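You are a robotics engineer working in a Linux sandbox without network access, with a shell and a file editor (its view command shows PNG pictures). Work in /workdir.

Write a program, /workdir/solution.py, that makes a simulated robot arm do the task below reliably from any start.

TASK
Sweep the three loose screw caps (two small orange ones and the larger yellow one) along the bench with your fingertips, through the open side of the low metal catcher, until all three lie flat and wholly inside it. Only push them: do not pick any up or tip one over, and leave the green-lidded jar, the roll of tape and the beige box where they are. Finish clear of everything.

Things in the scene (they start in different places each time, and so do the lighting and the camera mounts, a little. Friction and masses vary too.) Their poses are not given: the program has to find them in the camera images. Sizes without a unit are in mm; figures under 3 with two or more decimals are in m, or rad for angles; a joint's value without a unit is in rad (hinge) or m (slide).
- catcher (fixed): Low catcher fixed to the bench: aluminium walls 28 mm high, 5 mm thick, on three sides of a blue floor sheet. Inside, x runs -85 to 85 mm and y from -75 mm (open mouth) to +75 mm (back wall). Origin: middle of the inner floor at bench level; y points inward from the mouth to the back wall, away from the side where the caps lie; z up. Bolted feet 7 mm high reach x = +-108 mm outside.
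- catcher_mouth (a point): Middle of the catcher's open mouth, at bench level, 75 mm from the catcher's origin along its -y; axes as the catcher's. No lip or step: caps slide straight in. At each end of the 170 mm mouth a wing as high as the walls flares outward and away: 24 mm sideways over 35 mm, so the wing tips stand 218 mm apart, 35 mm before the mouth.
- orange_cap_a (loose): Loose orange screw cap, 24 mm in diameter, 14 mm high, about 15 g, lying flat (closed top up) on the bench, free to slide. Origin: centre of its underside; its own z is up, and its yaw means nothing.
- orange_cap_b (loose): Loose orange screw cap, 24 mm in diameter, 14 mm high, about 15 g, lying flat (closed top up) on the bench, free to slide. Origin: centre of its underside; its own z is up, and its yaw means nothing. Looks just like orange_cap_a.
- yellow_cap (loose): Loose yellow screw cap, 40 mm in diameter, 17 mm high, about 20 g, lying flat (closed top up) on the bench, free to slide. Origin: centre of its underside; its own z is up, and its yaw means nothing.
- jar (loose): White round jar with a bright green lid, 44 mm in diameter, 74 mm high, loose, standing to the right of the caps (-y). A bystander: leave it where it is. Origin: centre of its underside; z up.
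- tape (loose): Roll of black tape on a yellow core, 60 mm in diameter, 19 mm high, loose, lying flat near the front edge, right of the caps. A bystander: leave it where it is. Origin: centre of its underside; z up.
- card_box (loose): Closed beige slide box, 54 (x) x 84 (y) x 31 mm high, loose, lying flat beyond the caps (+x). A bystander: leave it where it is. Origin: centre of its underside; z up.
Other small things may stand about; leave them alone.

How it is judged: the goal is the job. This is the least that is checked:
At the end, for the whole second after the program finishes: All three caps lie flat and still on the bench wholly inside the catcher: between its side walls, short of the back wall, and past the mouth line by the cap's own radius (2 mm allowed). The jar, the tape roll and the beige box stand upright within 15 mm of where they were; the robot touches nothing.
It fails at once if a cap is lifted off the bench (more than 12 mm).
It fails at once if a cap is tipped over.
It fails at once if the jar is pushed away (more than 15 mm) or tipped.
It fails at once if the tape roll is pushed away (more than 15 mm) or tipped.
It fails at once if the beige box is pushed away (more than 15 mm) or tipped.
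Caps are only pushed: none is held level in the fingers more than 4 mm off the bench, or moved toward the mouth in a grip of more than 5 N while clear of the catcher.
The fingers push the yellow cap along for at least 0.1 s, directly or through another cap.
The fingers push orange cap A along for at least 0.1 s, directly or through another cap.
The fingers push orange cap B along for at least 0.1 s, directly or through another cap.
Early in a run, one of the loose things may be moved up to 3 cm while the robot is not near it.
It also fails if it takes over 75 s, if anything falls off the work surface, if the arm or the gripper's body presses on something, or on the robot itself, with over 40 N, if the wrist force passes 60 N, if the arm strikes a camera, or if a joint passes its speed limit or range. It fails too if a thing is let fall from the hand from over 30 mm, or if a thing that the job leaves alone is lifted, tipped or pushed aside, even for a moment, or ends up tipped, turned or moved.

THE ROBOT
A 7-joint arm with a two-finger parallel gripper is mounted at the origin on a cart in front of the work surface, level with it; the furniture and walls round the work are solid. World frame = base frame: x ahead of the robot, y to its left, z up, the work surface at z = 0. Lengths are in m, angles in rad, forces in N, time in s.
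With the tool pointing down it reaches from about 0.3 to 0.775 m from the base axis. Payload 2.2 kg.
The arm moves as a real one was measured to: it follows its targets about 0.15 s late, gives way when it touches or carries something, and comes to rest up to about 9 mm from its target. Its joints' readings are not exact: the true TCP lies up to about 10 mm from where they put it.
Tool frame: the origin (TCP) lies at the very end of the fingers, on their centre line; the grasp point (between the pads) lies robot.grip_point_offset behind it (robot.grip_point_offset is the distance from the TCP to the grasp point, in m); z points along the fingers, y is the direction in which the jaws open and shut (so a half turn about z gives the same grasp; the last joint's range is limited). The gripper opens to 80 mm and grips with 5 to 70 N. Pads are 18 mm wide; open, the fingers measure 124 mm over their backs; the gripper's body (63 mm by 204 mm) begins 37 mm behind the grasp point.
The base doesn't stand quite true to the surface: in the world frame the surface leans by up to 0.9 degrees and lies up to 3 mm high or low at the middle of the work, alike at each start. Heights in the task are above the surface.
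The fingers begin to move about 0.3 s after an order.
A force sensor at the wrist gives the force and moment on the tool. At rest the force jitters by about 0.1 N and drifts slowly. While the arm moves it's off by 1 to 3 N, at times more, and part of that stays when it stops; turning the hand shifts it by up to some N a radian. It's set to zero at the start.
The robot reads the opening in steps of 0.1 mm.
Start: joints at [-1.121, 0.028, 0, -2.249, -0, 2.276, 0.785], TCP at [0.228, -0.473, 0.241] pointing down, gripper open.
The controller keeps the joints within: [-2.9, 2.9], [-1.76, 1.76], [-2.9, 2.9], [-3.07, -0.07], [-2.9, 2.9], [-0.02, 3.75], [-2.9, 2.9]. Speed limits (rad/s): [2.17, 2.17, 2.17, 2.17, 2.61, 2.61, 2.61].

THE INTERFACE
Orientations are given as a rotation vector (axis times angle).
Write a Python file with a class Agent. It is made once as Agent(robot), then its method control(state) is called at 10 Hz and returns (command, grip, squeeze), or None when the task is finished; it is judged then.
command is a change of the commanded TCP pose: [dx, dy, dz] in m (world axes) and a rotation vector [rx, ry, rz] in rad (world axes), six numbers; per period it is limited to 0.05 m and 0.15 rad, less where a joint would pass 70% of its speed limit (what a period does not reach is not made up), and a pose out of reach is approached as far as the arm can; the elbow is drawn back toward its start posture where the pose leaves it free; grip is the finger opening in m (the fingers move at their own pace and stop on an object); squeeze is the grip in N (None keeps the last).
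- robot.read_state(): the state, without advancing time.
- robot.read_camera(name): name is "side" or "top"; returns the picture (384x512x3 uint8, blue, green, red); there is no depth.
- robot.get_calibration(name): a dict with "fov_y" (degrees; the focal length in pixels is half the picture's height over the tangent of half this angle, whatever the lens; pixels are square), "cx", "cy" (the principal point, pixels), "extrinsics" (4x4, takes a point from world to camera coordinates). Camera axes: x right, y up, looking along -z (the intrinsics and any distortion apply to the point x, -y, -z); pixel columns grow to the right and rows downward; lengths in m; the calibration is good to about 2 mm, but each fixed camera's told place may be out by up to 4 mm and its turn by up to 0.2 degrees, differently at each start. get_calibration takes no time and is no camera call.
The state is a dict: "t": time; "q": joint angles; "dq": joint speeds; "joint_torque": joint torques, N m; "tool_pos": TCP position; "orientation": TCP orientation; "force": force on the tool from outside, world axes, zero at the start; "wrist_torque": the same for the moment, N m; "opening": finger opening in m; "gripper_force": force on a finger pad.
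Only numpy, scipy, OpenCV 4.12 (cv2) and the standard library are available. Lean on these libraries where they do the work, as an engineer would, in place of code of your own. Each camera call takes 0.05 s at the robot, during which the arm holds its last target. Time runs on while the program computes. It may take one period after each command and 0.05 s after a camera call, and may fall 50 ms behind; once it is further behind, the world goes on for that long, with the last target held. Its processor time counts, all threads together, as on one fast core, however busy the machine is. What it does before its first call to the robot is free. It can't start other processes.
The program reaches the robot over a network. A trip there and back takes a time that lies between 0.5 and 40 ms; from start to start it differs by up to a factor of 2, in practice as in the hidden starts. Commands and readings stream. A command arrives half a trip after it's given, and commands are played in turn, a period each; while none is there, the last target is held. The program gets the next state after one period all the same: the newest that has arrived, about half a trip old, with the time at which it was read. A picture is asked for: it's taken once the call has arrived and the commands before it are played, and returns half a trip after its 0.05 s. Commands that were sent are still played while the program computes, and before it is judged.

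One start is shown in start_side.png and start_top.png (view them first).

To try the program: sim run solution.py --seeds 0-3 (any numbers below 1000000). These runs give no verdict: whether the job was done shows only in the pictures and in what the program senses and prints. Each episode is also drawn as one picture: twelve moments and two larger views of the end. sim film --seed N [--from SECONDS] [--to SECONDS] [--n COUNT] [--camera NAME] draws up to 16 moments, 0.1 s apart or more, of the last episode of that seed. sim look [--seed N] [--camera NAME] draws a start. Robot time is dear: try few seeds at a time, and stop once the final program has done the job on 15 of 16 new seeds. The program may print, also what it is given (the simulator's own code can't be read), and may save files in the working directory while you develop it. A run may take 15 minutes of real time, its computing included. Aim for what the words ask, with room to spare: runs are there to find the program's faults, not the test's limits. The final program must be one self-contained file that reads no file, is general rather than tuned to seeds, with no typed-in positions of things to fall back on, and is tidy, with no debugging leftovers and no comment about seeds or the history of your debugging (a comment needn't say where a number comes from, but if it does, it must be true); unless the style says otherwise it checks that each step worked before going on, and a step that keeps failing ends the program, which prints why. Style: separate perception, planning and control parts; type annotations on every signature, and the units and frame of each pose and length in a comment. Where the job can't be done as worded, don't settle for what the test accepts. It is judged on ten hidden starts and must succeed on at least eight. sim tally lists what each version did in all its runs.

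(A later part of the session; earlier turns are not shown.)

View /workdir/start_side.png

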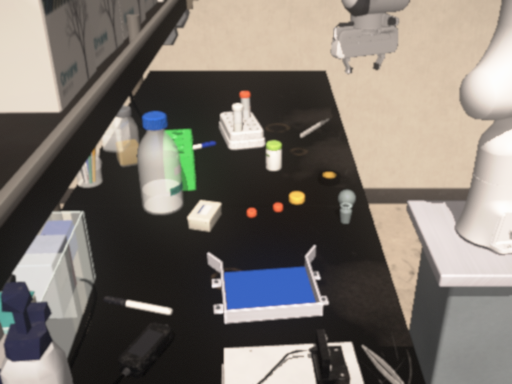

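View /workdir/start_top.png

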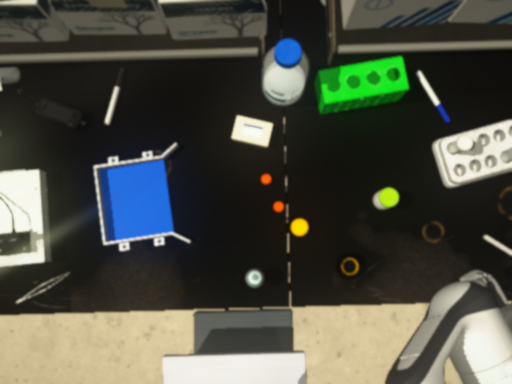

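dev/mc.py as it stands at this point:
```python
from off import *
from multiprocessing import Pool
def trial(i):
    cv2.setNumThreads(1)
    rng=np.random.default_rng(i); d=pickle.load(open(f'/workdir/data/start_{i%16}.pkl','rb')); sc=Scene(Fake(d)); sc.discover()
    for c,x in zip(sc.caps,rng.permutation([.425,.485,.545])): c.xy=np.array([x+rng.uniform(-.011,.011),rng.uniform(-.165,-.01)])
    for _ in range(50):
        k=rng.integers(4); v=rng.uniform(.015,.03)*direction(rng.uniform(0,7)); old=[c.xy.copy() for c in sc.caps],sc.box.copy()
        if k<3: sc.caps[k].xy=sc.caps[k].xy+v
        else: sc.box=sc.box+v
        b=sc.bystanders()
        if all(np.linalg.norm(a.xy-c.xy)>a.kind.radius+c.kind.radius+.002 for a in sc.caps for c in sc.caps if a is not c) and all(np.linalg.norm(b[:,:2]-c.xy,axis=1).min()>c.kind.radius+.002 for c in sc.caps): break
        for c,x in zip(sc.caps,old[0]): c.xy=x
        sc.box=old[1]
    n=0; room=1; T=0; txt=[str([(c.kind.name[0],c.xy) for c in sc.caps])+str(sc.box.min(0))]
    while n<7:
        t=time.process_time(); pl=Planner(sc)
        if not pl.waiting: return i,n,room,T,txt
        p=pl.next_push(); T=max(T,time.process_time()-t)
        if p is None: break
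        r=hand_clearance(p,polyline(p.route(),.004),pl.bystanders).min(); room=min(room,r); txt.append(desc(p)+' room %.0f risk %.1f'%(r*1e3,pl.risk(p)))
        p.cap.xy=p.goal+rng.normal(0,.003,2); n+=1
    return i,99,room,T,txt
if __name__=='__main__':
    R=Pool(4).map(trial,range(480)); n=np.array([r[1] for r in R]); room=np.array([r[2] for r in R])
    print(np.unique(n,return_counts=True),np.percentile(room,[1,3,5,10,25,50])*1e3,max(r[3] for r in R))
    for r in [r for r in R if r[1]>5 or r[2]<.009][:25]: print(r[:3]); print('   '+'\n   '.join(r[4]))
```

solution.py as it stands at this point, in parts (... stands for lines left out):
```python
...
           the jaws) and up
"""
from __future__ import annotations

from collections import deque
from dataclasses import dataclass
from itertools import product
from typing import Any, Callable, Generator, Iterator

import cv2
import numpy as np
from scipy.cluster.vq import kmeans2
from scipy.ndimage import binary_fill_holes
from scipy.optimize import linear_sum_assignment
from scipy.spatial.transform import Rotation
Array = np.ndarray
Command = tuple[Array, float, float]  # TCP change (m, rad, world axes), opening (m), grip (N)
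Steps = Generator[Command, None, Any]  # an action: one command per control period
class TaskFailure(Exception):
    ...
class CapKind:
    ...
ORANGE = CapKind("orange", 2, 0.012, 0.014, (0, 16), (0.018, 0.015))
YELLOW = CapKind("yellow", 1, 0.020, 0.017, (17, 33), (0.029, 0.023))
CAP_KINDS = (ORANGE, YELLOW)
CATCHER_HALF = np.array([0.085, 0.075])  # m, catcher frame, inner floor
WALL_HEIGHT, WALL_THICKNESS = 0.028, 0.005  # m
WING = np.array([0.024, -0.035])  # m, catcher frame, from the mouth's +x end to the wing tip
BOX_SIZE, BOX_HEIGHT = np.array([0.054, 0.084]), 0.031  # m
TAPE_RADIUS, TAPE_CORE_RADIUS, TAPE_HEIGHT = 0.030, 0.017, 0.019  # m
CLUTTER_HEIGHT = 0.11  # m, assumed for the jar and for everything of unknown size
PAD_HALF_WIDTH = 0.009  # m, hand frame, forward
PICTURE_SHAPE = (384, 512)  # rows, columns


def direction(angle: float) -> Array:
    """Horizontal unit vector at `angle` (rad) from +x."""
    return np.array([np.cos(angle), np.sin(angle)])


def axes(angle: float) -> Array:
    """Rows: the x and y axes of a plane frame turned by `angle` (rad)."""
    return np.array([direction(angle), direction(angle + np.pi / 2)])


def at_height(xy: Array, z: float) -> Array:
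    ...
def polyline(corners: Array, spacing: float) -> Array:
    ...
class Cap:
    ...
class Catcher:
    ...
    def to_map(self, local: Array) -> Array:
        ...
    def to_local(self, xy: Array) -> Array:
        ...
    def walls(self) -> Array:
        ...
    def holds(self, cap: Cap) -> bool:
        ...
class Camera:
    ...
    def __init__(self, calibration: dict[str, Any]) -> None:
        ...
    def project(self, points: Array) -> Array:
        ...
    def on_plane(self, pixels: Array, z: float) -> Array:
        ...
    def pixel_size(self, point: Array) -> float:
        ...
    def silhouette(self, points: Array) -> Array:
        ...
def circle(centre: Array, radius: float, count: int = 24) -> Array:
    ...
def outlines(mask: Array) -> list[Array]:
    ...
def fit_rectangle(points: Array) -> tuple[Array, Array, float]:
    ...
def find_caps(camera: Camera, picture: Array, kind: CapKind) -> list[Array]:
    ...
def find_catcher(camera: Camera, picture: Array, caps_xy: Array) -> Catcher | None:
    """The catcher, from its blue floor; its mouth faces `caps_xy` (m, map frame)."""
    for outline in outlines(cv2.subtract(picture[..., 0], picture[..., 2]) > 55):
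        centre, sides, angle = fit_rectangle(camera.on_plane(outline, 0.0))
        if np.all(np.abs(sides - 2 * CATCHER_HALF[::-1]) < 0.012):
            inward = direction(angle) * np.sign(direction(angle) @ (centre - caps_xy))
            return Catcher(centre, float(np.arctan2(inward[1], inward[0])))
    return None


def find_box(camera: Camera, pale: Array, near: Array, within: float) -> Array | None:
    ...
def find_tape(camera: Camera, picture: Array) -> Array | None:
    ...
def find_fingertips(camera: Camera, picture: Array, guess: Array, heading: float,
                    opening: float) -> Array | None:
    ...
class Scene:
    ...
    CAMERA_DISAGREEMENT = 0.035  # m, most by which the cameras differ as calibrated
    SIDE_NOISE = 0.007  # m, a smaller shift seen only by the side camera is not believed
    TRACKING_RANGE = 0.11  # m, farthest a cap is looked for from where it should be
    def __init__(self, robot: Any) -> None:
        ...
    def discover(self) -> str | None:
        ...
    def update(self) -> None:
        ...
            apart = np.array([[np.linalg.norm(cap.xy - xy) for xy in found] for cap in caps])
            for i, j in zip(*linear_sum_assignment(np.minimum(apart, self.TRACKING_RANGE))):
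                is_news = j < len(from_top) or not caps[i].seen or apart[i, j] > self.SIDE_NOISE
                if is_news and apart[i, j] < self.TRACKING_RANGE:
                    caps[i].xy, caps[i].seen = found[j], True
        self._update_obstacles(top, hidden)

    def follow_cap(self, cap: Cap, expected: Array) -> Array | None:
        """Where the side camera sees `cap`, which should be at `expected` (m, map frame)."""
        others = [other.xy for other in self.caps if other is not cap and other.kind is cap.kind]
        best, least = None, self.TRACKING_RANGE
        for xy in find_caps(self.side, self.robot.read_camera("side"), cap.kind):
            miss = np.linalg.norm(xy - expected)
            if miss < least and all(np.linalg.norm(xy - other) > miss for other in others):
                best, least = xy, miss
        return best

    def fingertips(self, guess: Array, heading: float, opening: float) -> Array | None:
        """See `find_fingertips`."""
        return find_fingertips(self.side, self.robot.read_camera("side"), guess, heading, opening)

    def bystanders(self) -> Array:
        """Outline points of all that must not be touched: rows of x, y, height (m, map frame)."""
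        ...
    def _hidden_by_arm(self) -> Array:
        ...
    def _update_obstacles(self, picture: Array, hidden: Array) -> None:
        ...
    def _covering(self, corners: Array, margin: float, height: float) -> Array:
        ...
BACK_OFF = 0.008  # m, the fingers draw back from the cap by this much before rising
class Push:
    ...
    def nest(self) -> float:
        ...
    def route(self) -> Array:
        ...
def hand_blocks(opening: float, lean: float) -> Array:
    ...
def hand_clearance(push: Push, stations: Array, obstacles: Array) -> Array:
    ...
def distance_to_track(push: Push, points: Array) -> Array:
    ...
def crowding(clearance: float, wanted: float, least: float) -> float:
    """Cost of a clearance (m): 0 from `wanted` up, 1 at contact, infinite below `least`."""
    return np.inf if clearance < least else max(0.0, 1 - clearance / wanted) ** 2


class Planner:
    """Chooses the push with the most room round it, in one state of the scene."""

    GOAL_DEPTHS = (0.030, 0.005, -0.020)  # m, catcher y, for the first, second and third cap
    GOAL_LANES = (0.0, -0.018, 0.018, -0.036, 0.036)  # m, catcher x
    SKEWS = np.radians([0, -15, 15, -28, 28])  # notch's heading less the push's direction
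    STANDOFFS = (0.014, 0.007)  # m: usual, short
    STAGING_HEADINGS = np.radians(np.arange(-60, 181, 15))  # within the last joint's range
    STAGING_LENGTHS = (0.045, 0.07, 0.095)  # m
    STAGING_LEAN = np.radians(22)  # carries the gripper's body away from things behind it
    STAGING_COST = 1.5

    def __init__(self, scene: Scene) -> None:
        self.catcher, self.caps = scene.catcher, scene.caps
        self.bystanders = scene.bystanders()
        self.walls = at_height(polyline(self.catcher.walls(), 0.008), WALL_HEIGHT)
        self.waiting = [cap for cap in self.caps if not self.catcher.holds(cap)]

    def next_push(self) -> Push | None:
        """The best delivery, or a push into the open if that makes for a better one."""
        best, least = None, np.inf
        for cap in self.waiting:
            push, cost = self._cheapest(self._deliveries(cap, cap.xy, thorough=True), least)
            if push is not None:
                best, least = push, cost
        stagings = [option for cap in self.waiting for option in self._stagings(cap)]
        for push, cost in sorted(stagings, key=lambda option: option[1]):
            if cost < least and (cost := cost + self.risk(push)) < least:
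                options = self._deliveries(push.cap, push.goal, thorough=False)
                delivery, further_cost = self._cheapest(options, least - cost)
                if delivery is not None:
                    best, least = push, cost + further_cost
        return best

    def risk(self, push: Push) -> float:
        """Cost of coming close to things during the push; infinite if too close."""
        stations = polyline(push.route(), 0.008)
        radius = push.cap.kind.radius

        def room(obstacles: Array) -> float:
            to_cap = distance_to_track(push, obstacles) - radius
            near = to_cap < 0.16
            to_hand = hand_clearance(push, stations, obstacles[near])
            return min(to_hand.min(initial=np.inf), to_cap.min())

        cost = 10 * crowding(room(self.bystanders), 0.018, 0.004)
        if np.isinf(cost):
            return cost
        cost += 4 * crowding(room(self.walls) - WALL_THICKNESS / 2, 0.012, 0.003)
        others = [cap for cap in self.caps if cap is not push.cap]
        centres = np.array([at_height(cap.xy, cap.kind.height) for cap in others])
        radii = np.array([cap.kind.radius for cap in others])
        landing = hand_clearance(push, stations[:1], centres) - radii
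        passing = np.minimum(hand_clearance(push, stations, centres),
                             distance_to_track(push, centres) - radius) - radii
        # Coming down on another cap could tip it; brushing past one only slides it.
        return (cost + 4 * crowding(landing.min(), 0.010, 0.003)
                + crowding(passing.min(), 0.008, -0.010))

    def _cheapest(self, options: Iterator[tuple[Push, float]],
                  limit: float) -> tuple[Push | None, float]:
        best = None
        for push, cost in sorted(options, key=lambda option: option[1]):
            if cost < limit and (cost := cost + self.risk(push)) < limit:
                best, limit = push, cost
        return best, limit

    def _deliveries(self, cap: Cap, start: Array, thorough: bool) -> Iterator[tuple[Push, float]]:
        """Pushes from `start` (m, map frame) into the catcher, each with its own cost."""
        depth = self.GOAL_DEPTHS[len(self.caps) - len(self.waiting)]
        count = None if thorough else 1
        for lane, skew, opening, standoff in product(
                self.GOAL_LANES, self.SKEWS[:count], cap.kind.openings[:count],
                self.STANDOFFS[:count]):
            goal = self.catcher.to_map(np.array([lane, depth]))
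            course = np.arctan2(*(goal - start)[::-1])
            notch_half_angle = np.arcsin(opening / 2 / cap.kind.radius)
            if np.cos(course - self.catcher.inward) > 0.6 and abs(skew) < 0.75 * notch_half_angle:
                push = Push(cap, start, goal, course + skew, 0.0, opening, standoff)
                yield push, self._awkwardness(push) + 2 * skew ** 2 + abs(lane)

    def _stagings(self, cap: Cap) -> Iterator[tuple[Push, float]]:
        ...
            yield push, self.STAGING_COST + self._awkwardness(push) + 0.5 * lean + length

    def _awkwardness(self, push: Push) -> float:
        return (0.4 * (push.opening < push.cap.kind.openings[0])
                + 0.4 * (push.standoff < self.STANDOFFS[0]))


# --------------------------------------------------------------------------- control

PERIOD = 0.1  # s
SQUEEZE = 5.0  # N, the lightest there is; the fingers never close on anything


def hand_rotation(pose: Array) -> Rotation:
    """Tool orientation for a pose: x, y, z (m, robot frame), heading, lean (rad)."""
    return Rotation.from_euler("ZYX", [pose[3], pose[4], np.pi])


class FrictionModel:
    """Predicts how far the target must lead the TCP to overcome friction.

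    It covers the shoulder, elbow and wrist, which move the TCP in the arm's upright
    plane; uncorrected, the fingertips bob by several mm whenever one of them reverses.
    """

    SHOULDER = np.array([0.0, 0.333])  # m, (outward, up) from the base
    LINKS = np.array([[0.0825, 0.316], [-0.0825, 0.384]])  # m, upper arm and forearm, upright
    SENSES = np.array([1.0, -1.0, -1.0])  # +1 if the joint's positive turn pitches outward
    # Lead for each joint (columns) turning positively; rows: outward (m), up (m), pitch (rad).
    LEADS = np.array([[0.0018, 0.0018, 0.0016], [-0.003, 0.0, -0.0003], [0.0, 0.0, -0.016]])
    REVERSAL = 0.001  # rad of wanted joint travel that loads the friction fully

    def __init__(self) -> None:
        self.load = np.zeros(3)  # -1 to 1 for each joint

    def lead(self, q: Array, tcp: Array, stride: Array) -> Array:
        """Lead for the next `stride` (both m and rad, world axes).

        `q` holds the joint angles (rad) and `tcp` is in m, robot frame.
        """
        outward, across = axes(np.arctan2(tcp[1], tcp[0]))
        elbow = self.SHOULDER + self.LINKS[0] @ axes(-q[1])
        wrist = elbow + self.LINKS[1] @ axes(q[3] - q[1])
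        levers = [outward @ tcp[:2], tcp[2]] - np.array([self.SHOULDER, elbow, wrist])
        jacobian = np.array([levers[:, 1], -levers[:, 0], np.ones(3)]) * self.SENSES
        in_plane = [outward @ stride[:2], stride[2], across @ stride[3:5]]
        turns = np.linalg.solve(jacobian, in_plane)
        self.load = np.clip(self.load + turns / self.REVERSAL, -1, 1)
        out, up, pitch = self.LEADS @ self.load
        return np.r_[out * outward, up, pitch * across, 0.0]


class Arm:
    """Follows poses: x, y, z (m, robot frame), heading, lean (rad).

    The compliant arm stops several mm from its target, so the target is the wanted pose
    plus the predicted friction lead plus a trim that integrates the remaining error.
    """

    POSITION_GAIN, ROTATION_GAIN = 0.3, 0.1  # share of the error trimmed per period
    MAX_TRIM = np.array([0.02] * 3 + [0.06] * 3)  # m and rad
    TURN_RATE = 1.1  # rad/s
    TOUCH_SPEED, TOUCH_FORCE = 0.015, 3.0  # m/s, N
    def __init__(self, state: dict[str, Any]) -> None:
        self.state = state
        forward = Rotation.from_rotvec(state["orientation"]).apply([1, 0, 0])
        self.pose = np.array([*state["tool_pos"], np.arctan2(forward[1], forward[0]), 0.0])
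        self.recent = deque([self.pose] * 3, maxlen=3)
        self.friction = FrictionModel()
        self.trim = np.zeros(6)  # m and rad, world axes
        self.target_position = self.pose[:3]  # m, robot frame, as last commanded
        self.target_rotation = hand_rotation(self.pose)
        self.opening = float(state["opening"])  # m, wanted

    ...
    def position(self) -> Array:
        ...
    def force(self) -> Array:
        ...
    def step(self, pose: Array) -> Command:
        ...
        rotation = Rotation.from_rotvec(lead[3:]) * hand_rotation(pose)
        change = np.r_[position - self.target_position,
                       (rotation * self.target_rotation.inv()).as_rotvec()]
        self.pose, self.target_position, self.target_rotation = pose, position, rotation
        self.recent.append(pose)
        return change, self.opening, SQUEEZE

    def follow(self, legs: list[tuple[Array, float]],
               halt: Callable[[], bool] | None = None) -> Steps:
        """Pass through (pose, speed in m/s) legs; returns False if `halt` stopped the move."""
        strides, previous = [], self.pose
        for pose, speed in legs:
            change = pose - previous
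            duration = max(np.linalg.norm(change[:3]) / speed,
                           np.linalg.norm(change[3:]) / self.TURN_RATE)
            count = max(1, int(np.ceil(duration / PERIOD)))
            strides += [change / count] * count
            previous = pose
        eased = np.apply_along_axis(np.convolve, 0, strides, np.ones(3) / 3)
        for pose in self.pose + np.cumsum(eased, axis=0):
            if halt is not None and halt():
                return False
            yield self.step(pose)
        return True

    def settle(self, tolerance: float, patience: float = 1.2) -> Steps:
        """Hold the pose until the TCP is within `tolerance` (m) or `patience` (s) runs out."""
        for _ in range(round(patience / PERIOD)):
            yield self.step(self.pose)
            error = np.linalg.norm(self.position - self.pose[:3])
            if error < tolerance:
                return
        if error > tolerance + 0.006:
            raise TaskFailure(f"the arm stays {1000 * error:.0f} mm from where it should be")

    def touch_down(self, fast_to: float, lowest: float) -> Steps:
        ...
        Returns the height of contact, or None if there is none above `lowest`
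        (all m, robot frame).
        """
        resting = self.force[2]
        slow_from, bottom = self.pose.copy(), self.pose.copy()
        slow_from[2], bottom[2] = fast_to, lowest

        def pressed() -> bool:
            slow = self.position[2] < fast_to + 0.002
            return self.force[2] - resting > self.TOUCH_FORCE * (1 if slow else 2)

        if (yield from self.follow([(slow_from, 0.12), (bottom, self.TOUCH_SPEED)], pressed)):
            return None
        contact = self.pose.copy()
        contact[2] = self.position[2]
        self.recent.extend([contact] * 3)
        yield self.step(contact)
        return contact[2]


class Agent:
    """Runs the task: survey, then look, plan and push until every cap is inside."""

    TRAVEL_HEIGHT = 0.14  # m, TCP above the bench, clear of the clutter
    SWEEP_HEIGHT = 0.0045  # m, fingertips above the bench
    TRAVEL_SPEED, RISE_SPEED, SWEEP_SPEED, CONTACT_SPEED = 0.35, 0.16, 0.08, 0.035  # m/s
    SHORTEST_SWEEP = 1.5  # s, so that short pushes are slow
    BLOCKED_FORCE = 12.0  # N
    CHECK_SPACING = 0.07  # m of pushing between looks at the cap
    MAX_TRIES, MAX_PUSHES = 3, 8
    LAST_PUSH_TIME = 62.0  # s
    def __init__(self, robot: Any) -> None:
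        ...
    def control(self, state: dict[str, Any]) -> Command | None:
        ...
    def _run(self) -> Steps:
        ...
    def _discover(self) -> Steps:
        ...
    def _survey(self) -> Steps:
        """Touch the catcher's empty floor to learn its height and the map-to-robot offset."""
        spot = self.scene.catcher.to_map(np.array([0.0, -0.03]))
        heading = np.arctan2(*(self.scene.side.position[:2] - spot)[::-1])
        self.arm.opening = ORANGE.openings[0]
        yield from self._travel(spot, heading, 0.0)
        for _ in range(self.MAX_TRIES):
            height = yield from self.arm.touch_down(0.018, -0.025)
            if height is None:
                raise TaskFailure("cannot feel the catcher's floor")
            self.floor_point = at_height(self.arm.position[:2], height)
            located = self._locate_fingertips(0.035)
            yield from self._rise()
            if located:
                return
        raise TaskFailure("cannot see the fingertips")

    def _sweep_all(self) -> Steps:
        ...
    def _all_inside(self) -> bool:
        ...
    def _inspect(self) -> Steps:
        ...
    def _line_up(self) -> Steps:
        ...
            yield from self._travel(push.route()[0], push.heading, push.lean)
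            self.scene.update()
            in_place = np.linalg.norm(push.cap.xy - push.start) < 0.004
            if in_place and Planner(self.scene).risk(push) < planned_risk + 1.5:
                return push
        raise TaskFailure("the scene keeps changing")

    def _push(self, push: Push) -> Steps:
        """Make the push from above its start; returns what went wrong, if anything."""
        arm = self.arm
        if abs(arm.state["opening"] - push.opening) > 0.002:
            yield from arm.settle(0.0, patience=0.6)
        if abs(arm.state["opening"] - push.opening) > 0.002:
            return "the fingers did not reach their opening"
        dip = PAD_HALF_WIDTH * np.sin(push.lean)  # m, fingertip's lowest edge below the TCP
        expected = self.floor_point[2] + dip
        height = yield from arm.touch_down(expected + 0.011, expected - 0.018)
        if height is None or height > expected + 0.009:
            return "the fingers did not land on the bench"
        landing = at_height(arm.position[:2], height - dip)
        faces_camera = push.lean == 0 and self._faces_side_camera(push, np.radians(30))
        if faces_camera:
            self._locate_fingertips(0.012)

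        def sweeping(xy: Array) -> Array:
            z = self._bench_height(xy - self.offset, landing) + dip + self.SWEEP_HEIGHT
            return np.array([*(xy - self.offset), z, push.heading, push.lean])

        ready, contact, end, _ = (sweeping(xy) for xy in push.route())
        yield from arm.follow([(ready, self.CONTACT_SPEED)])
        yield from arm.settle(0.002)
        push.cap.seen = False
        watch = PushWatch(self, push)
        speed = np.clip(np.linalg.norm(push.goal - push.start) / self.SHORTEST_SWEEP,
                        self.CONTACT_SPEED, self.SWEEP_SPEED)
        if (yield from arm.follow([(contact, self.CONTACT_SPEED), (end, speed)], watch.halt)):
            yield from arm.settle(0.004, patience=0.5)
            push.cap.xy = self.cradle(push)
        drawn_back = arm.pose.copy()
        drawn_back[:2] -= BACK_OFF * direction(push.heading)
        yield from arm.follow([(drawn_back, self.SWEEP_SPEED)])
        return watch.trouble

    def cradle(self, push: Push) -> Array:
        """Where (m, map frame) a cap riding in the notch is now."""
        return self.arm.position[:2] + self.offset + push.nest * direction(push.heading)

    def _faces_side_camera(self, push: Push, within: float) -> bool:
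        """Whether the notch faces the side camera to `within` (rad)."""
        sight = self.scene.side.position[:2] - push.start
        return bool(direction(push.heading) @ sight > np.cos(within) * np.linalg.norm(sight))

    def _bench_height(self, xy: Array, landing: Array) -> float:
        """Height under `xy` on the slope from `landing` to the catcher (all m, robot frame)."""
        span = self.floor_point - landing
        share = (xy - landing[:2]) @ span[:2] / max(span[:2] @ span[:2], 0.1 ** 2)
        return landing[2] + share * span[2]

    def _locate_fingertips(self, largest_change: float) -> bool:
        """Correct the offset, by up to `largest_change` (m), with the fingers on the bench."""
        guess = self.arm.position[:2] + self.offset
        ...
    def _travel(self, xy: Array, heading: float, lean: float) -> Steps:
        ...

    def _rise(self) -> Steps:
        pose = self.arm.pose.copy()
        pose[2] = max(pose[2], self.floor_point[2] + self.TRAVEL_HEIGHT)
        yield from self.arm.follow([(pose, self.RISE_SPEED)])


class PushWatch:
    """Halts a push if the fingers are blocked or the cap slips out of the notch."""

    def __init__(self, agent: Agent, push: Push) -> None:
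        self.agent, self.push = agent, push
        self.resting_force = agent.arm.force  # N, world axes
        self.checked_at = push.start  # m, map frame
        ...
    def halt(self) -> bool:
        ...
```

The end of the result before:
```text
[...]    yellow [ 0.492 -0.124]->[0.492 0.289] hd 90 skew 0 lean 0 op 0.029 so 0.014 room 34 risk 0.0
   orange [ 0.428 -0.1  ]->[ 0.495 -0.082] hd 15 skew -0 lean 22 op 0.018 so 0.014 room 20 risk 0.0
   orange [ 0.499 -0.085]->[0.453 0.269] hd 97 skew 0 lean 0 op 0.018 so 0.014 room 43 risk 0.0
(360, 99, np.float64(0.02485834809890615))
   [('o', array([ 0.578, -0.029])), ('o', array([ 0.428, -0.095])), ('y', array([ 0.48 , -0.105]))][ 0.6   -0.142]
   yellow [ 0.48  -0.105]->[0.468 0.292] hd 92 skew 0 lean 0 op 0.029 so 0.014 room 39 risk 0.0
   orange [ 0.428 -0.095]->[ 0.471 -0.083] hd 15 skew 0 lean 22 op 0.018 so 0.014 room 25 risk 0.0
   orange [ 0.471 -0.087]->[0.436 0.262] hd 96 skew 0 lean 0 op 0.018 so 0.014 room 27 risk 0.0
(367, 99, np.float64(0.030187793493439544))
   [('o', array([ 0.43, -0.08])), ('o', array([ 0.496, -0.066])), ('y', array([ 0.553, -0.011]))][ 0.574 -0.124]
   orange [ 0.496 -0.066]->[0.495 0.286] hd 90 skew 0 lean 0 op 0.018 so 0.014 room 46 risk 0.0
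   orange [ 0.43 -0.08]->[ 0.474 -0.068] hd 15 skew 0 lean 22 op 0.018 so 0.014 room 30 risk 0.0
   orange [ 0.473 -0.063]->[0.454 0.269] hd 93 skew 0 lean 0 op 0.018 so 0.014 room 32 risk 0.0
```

```bash
cd /workdir; python3 - <<'E'
s=open('solution.py').read()
s=s.replace('''    STAGING_HEADINGS = np.radians(np.arange(-60, 181, 15))  # within the last joint's range
''','''    STAGING_COURSES = np.radians(np.arange(-60, 166, 15))  # within the last joint's range
''')
s=s.replace("    STAGING_LEAN = np.radians(22)  # carries the gripper's body away from things behind it","    STAGING_LEANS = np.radians([0, 15, 24])  # leaning draws the body away from things behind")
a=s.index("    def _deliveries("); b=s.index("# --------------------------------------------------------------------------- control")
s=s[:a]+'''    def _deliveries(self, cap: Cap, start: Array) -> Iterator[tuple[Push, float]]:
        """Pushes from `start` (m, map frame) into the catcher, each with its own cost."""
        depth = self.GOAL_DEPTHS[len(self.caps) - len(self.waiting)]
        for lane in self.GOAL_LANES:
            goal = self.catcher.to_map(np.array([lane, depth]))
            if (goal - start) @ direction(self.catcher.inward) > 0.6 * np.linalg.norm(goal - start):
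                for push, cost in self._variants(cap, start, goal, 0.0):
                    yield push, cost + abs(lane)

    def _stagings(self, cap: Cap) -> Iterator[tuple[Push, float]]:
        """Short pushes to a new place on the bench, each with its own cost."""
        for course, length, lean in product(
                self.STAGING_COURSES, self.STAGING_LENGTHS, self.STAGING_LEANS):
            goal = cap.xy + length * direction(course)
            for push, cost in self._variants(cap, cap.xy, goal, lean):
                yield push, cost + self.STAGING_COST + 0.5 * lean + length

    def _variants(self, cap: Cap, start: Array, goal: Array,
                  lean: float) -> Iterator[tuple[Push, float]]:
        """Ways to hold the hand between `start` and `goal` (m, map frame), with their costs."""
        course = np.arctan2(goal[1] - start[1], goal[0] - start[0])
        skews = self.SKEWS if lean == 0 else self.SKEWS[:1]
        for skew, opening, standoff in product(skews, cap.kind.openings, self.STANDOFFS):
            # The cap stays cradled only while it is driven well within the notch's angle.
            if abs(skew) < 0.75 * np.arcsin(opening / 2 / cap.kind.radius):
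                cramped = int(opening < cap.kind.openings[0]) + int(standoff < self.STANDOFFS[0])
                yield (Push(cap, start, goal, course + skew, lean, opening, standoff),
                       2 * skew ** 2 + 0.4 * cramped)


'''+s[b:]
a=s.index("    def next_push("); b=s.index("    def risk(")
s=s[:a]+'''    def next_push(self) -> Push | None:
        """The best delivery, or a push into the open if that makes for a better one."""
        best, least = self._cheapest(
            [option for cap in self.waiting for option in self._deliveries(cap, cap.xy)], np.inf)
        if least <= self.STAGING_COST:
            return best
        onward: dict[bytes, float] = {}  # cost of the delivery from each staging goal
        stagings = [option for cap in self.waiting for option in self._stagings(cap)]
        for push, cost in sorted(stagings, key=lambda option: option[1]):
            if cost >= least:
                break
            place = push.goal.tobytes()
            if cost + onward.get(place, 0.0) >= least or (cost := cost + self.risk(push)) >= least:
                continue
            if place not in onward:
                easy = [option for option in self._deliveries(push.cap, push.goal)
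                        if option[1] < self.EASY_COST]
                onward[place] = self._cheapest(easy, np.inf)[1]
            if cost + onward[place] < least:
                best, least = push, cost + onward[place]
        return best

'''+s[b:]
s=s.replace("    STAGING_COST = 1.5\n","    STAGING_COST = 1.5  # as much as passing a bystander at 11 mm\n    EASY_COST = 0.1  # a staging push must leave the cap where a plain delivery works\n")
a=s.index("    def _cheapest("); b=s.index("    def _deliveries(")
s=s[:a]+'''    def _cheapest(self, options: list[tuple[Push, float]]) -> tuple[Push | None, float]:
        """The option whose own cost plus risk is least, with that sum."""
        best, least = None, np.inf
        for push, cost in sorted(options, key=lambda option: option[1]):
            if cost < least and (cost := cost + self.risk(push)) < least:
                best, least = push, cost
        return best, least

'''+s[b:]
s=s.replace("self._deliveries(cap, cap.xy)], np.inf)","self._deliveries(cap, cap.xy)])").replace("self._cheapest(easy, np.inf)","self._cheapest(easy)")
s=s.replace("+ crowding(passing.min(), 0.008, -0.010))","+ min(crowding(passing.min(), 0.008, -np.inf), 6.0))")

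# push monitor
a=s.index("class PushWatch:")
s=s[:a].rstrip()+"\n"
a=s.index("    def _push(self"); b=s.index("    def _bench_height(")
s=s[:a]+'''    def _push(self, push: Push) -> Steps:
        """Make the push from above its start; returns what went wrong, if anything."""
        arm = self.arm
        if not (yield from arm.await_opening()):
            return "the fingers did not reach their opening"
        dip = PAD_HALF_WIDTH * np.sin(push.lean)  # m, fingertip's lowest edge below the TCP
        expected = self.floor_point[2] + dip
        height = yield from arm.touch_down(expected + 0.011, expected - 0.018)
        if height is None or height > expected + 0.009:
            return "the fingers did not land on the bench"
        landing = at_height(arm.position[:2], height - dip)
        if push.lean == 0 and self.scene.faces_side_camera(push.start, push.heading, 0.5):
            self._locate_fingertips(0.012)
        ready, contact, end, _ = (
            np.array([*xy, self._bench_height(xy, landing) + dip + self.SWEEP_HEIGHT,
                      push.heading, push.lean]) for xy in push.route() - self.offset)
        yield from arm.follow([(ready, self.CONTACT_SPEED)])
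        yield from arm.settle(0.002)
        trouble = yield from self._sweep(push, contact, end)
        drawn_back = arm.pose.copy()
        drawn_back[:2] -= BACK_OFF * direction(push.heading)
        yield from arm.follow([(drawn_back, self.SWEEP_SPEED)])
        return trouble

    def _sweep(self, push: Push, contact: Array, end: Array) -> Steps:
        """Drive the cap between two arm poses, watching it; returns what went wrong, if anything."""
        cap, resting, checked_at = push.cap, self.arm.force, push.start
        in_view = self.scene.faces_side_camera(push.start, push.heading, 0.9)
        speed = np.clip(np.linalg.norm(push.goal - push.start) / self.SHORTEST_SWEEP,
                        self.CONTACT_SPEED, self.SWEEP_SPEED)
        cap.seen = False
        for pose in self.arm.glide([(contact, self.CONTACT_SPEED), (end, speed)]):
            cap.xy = self.arm.position[:2] + self.offset + push.nest * direction(push.heading)
            if np.linalg.norm(self.arm.force - resting) > self.BLOCKED_FORCE:
                return "the fingers were blocked"
            if in_view and np.linalg.norm(cap.xy - checked_at) > self.CHECK_SPACING:
                checked_at = cap.xy
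                seen = self.scene.follow_cap(cap)
                if seen is not None:
                    ahead, aside = axes(push.heading) @ (seen - cap.xy)
                    if abs(aside) > cap.kind.radius + 0.004 or ahead < -0.025:
                        cap.xy = seen
                        return "the cap slipped out of the notch"
            yield self.arm.step(pose)
        yield from self.arm.settle(0.004, patience=0.5)
        cap.xy = push.goal
        return None

'''+s[b:]
a=s.index("    def follow_cap("); b=s.index("    def fingertips(")
s=s[:a]+'''    def follow_cap(self, cap: Cap) -> Array | None:
        """Where (m, map frame) the side camera sees a cap that is being pushed."""
        twins = [other.xy for other in self.caps if other is not cap and other.kind is cap.kind]
        best, least = None, self.TRACKING_RANGE
        for xy in find_caps(self.side, self.robot.read_camera("side"), cap.kind):
            miss = np.linalg.norm(xy - cap.xy)
            if miss < least and all(np.linalg.norm(xy - twin) > miss for twin in twins):
                best, least = xy, miss
        return best

    def side_bearing(self, xy: Array) -> float:
        """Direction (rad, map frame) of the side camera from `xy` (m, map frame)."""
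        return bearing(self.side.position[:2] - xy)

'''+s[b:]
s=s.replace('''def axes(angle''','''def bearing(vector: Array) -> float:
    """Angle (rad) of a horizontal vector from +x."""
    return float(np.arctan2(vector[1], vector[0]))


def axes(angle''')
s=s.replace("push.lean == 0 and self.scene.faces_side_camera(push.start, push.heading, 0.5)","push.lean == 0 and abs(push.heading - self.scene.side_bearing(push.start)) < 0.5")
s=s.replace("self.scene.faces_side_camera(push.start, push.heading, 0.9)","abs(push.heading - self.scene.side_bearing(push.start)) < 0.9")
s=s.replace("        heading = np.arctan2(*(self.scene.side.position[:2] - spot)[::-1])\n","").replace("self._travel(spot, heading, 0.0)","self._travel(spot, self.scene.side_bearing(spot), 0.0)")
s=s.replace("float(np.arctan2(inward[1], inward[0]))","bearing(inward)").replace("np.arctan2(goal[1] - start[1], goal[0] - start[0])","bearing(goal - start)").replace("np.arctan2(tcp[1], tcp[0])","bearing(tcp)").replace("np.arctan2(forward[1], forward[0])","bearing(forward)")
a=s.index("    def follow(self"); b=s.index("    def settle(")
s=s[:a]+'''    def glide(self, legs: list[tuple[Array, float]]) -> Array:
        """One pose per period through (pose, speed in m/s) legs, with eased corners."""
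        strides, previous = [], self.pose
        for pose, speed in legs:
            change = pose - previous
            duration = max(np.linalg.norm(change[:3]) / speed,
                           np.linalg.norm(change[3:]) / self.TURN_RATE)
            count = max(1, int(np.ceil(duration / PERIOD)))
            strides += [change / count] * count
            previous = pose
        eased = np.apply_along_axis(np.convolve, 0, strides, np.ones(3) / 3)
        return self.pose + np.cumsum(eased, axis=0)

    def move(self, goal: Array, speed: float) -> Steps:
        """Go straight to the pose `goal` at `speed` (m/s)."""
        for pose in self.glide([(goal, speed)]):
            yield self.step(pose)

    def await_opening(self, patience: float = 1.5) -> Steps:
        """Hold still for up to `patience` (s); returns whether the fingers reached their opening."""
        for _ in range(round(patience / PERIOD)):
            if abs(self.state["opening"] - self.opening) < 0.001:
                return True
            yield self.step(self.pose)
        return False

'''+s[b:]
a=s.index("        def pressed()"); b=s.index("class Agent:")
s=s[:a].rstrip()+'''
        for pose in self.glide([(slow_from, self.DESCENT_SPEED), (bottom, self.TOUCH_SPEED)]):
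            is_slow = self.position[2] < fast_to + 0.002  # the force is noisier at speed
            if self.force[2] - resting > self.TOUCH_FORCE * (1 if is_slow else 2):
                pose[2] = self.position[2]
                self.recent.extend([pose] * 3)
                yield self.step(pose)
                return pose[2]
            yield self.step(pose)
        return None


'''+s[b:]
s=s.replace("    TOUCH_SPEED, TOUCH_FORCE = 0.015, 3.0  # m/s, N","    DESCENT_SPEED, TOUCH_SPEED = 0.12, 0.015  # m/s\n    TOUCH_FORCE = 3.0  # N")
import re
s=re.sub(r"arm\.follow\(\[\((\w+), (self\.\w+)\)\]\)",r"arm.move(\1, \2)",s)
s=s.replace("from typing import Any, Callable, Generator, Iterator","from typing import Any, Generator, Iterator")
s=s.replace('''                pose[2] = self.position[2]
                self.recent.extend([pose] * 3)
                yield self.step(pose)
                return pose[2]
''','''                self.pose = np.r_[pose[:2], self.position[2], pose[3:]]
                self.recent.extend([self.pose] * 3)
                yield self.step(self.pose)
                return self.pose[2]
''')
open('solution.py','w').write(s)
E
grep -n "follow(" solution.py; awk 'length>100' solution.py; cd dev; sed -i 's/r\[1\]>5 or r\[2\]<.009/r[1]>5/' mc.py; OMP_NUM_THREADS=1 OPENBLAS_NUM_THREADS=1 python3 mc.py
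```

```text
        """Hold still for up to `patience` (s); returns whether the fingers reached their opening."""
        """Drive the cap between two arm poses, watching it; returns what went wrong, if anything."""
(array([ 3,  4,  5, 99]), array([ 44, 401,  23,  12])) [ 6.684  9.784 12.198 13.617 16.303 17.999] 2.4422321179999997
(171, 99, np.float64(0.02062448209829354))
   [('o', array([ 0.492, -0.08 ])), ('o', array([ 0.543, -0.096])), ('y', array([ 0.434, -0.072]))][ 0.569 -0.105]
   orange [ 0.492 -0.08 ]->[0.462 0.264] hd 95 skew 0 lean 0 op 0.018 so 0.014 room 39 risk 0.0
   yellow [ 0.434 -0.072]->[ 0.477 -0.06 ] hd 15 skew 0 lean 15 op 0.029 so 0.014 room 21 risk 0.0
   yellow [ 0.476 -0.064]->[0.421 0.248] hd 100 skew 0 lean 0 op 0.029 so 0.014 room 27 risk 0.0
(203, 99, np.float64(0.01719677374436738))
   [('o', array([ 0.416, -0.129])), ('o', array([ 0.567, -0.034])), ('y', array([ 0.488, -0.097]))][ 0.59  -0.088]
   yellow [ 0.488 -0.097]->[0.445 0.268] hd 97 skew 0 lean 0 op 0.029 so 0.014 room 33 risk 0.0
   orange [ 0.416 -0.129]->[ 0.484 -0.147] hd -15 skew 0 lean 24 op 0.018 so 0.007 room 17 risk 0.0
   orange [ 0.477 -0.145]->[0.474 0.235] hd 91 skew 0 lean 0 op 0.018 so 0.014 room 21 risk 0.0
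(251, 99, np.float64(0.01685478228723984))
   [('o', array([ 0.494, -0.131])), ('o', array([ 0.542, -0.071])), ('y', array([ 0.4  , -0.126]))][ 0.59  -0.088]
   orange [ 0.494 -0.131]->[0.462 0.264] hd 95 skew 0 lean 0 op 0.018 so 0.014 room 36 risk 0.0
   orange [ 0.542 -0.071]->[0.421 0.248] hd 83 skew -28 lean 0 op 0.018 so 0.014 room 17 risk 0.0
(283, 99, np.float64(0.019498461189220523))
   [('o', array([ 0.541, -0.094])), ('o', array([ 0.414, -0.068])), ('y', array([ 0.483, -0.026]))][ 0.565 -0.099]
   yellow [ 0.483 -0.026]->[0.445 0.268] hd 97 skew 0 lean 0 op 0.029 so 0.014 room 38 risk 0.0
   orange [ 0.414 -0.068]->[ 0.482 -0.05 ] hd 15 skew 0 lean 24 op 0.018 so 0.014 room 19 risk 0.0
   orange [ 0.479 -0.048]->[0.474 0.235] hd 91 skew 0 lean 0 op 0.018 so 0.014 room 24 risk 0.0
(359, 99, np.float64(0.021319684636969843))
   [('o', array([ 0.428, -0.1  ])), ('o', array([ 0.582, -0.042])), ('y', array([ 0.492, -0.124]))][ 0.61  -0.066]
   yellow [ 0.492 -0.124]->[0.492 0.289] hd 90 skew 0 lean 0 op 0.029 so 0.014 room 34 risk 0.0
   orange [ 0.428 -0.1  ]->[ 0.495 -0.082] hd 15 skew 0 lean 24 op 0.018 so 0.014 room 21 risk 0.0
   orange [ 0.499 -0.085]->[0.453 0.269] hd 97 skew 0 lean 0 op 0.018 so 0.014 room 43 risk 0.0
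(367, 99, np.float64(0.01808435736600136))
   [('o', array([ 0.43, -0.08])), ('o', array([ 0.496, -0.066])), ('y', array([ 0.553, -0.011]))][ 0.574 -0.124]
   orange [ 0.496 -0.066]->[0.495 0.286] hd 90 skew 0 lean 0 op 0.018 so 0.014 room 46 risk 0.0
   orange [ 0.43 -0.08]->[ 0.462 -0.111] hd -45 skew 0 lean 15 op 0.018 so 0.014 room 18 risk 0.0
   orange [ 0.461 -0.107]->[0.454 0.269] hd 91 skew 0 lean 0 op 0.018 so 0.014 room 21 risk 0.0
(372, 99, np.float64(0.018493423809102294))
   [('o', array([ 0.488, -0.135])), ('o', array([ 0.415, -0.016])), ('y', array([ 0.578, -0.098]))][ 0.601 -0.127]
   orange [ 0.488 -0.135]->[0.505 0.267] hd 88 skew 0 lean 0 op 0.018 so 0.014 room 46 risk 0.0
   orange [ 0.415 -0.016]->[ 0.46  -0.016] hd 0 skew 0 lean 15 op 0.018 so 0.014 room 18 risk 0.0
   orange [ 0.46  -0.015]->[0.482 0.246] hd 85 skew 0 lean 0 op 0.018 so 0.014 room 20 risk 0.0
(383, 99, np.float64(0.023812221462790814))
   [('o', array([ 0.552, -0.045])), ('o', array([ 0.482, -0.151])), ('y', array([ 0.418, -0.111]))][ 0.577 -0.119]
   orange [ 0.482 -0.151]->[0.495 0.286] hd 88 skew 0 lean 0 op 0.018 so 0.014 room 45 risk 0.0
   yellow [ 0.418 -0.111]->[ 0.462 -0.123] hd -15 skew 0 lean 15 op 0.029 so 0.014 room 25 risk 0.0
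   yellow [ 0.465 -0.126]->[0.454 0.269] hd 92 skew 0 lean 0 op 0.029 so 0.014 room 24 risk 0.0
(429, 99, np.float64(0.017310217973070405))
   [('o', array([ 0.475, -0.058])), ('o', array([ 0.554, -0.094])), ('y', array([ 0.421, -0.018]))][ 0.578 -0.131]
   orange [ 0.475 -0.058]->[0.469 0.291] hd 91 skew 0 lean 0 op 0.018 so 0.014 room 17 risk 0.0
   yellow [ 0.421 -0.018]->[0.488 0.   ] hd 15 skew 0 lean 24 op 0.029 so 0.014 room 28 risk 0.0
   yellow [ 0.488 -0.004]->[0.519 0.259] hd 83 skew 0 lean 0 op 0.029 so 0.014 room 37 risk 0.0
(443, 99, np.float64(0.020173515780619142))
   [('o', array([ 0.424, -0.059])), ('o', array([ 0.492, -0.118])), ('y', array([ 0.553, -0.096]))][ 0.574 -0.088]
   orange [ 0.492 -0.118]->[0.462 0.264] hd 94 skew 0 lean 0 op 0.018 so 0.014 room 35 risk 0.0
   orange [ 0.424 -0.059]->[ 0.467 -0.047] hd 15 skew 0 lean 15 op 0.018 so 0.014 room 21 risk 0.0
   orange [ 0.468 -0.053]->[0.421 0.248] hd 99 skew 0 lean 0 op 0.018 so 0.014 room 20 risk 0.0
(455, 99, np.float64(0.02073971143631384))
   [('o', array([ 0.496, -0.158])), ('o', array([ 0.556, -0.056])), ('y', array([ 0.398, -0.155]))][ 0.61  -0.066]
   orange [ 0.496 -0.158]->[0.492 0.289] hd 91 skew 0 lean 0 op 0.018 so 0.014 room 34 risk 0.0
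   orange [ 0.556 -0.056]->[0.453 0.269] hd 93 skew -15 lean 0 op 0.018 so 0.014 room 21 risk 0.0
(477, 99, np.float64(0.015185036295319893))
   [('o', array([ 0.549, -0.078])), ('o', array([ 0.486, -0.017])), ('y', array([ 0.407, -0.119]))][ 0.593 -0.116]
   orange [ 0.486 -0.017]->[0.504 0.286] hd 87 skew 0 lean 0 op 0.018 so 0.014 room 38 risk 0.0
   orange [ 0.549 -0.078]->[0.519 0.259] hd 80 skew -15 lean 0 op 0.018 so 0.014 room 15 risk 0.2
```

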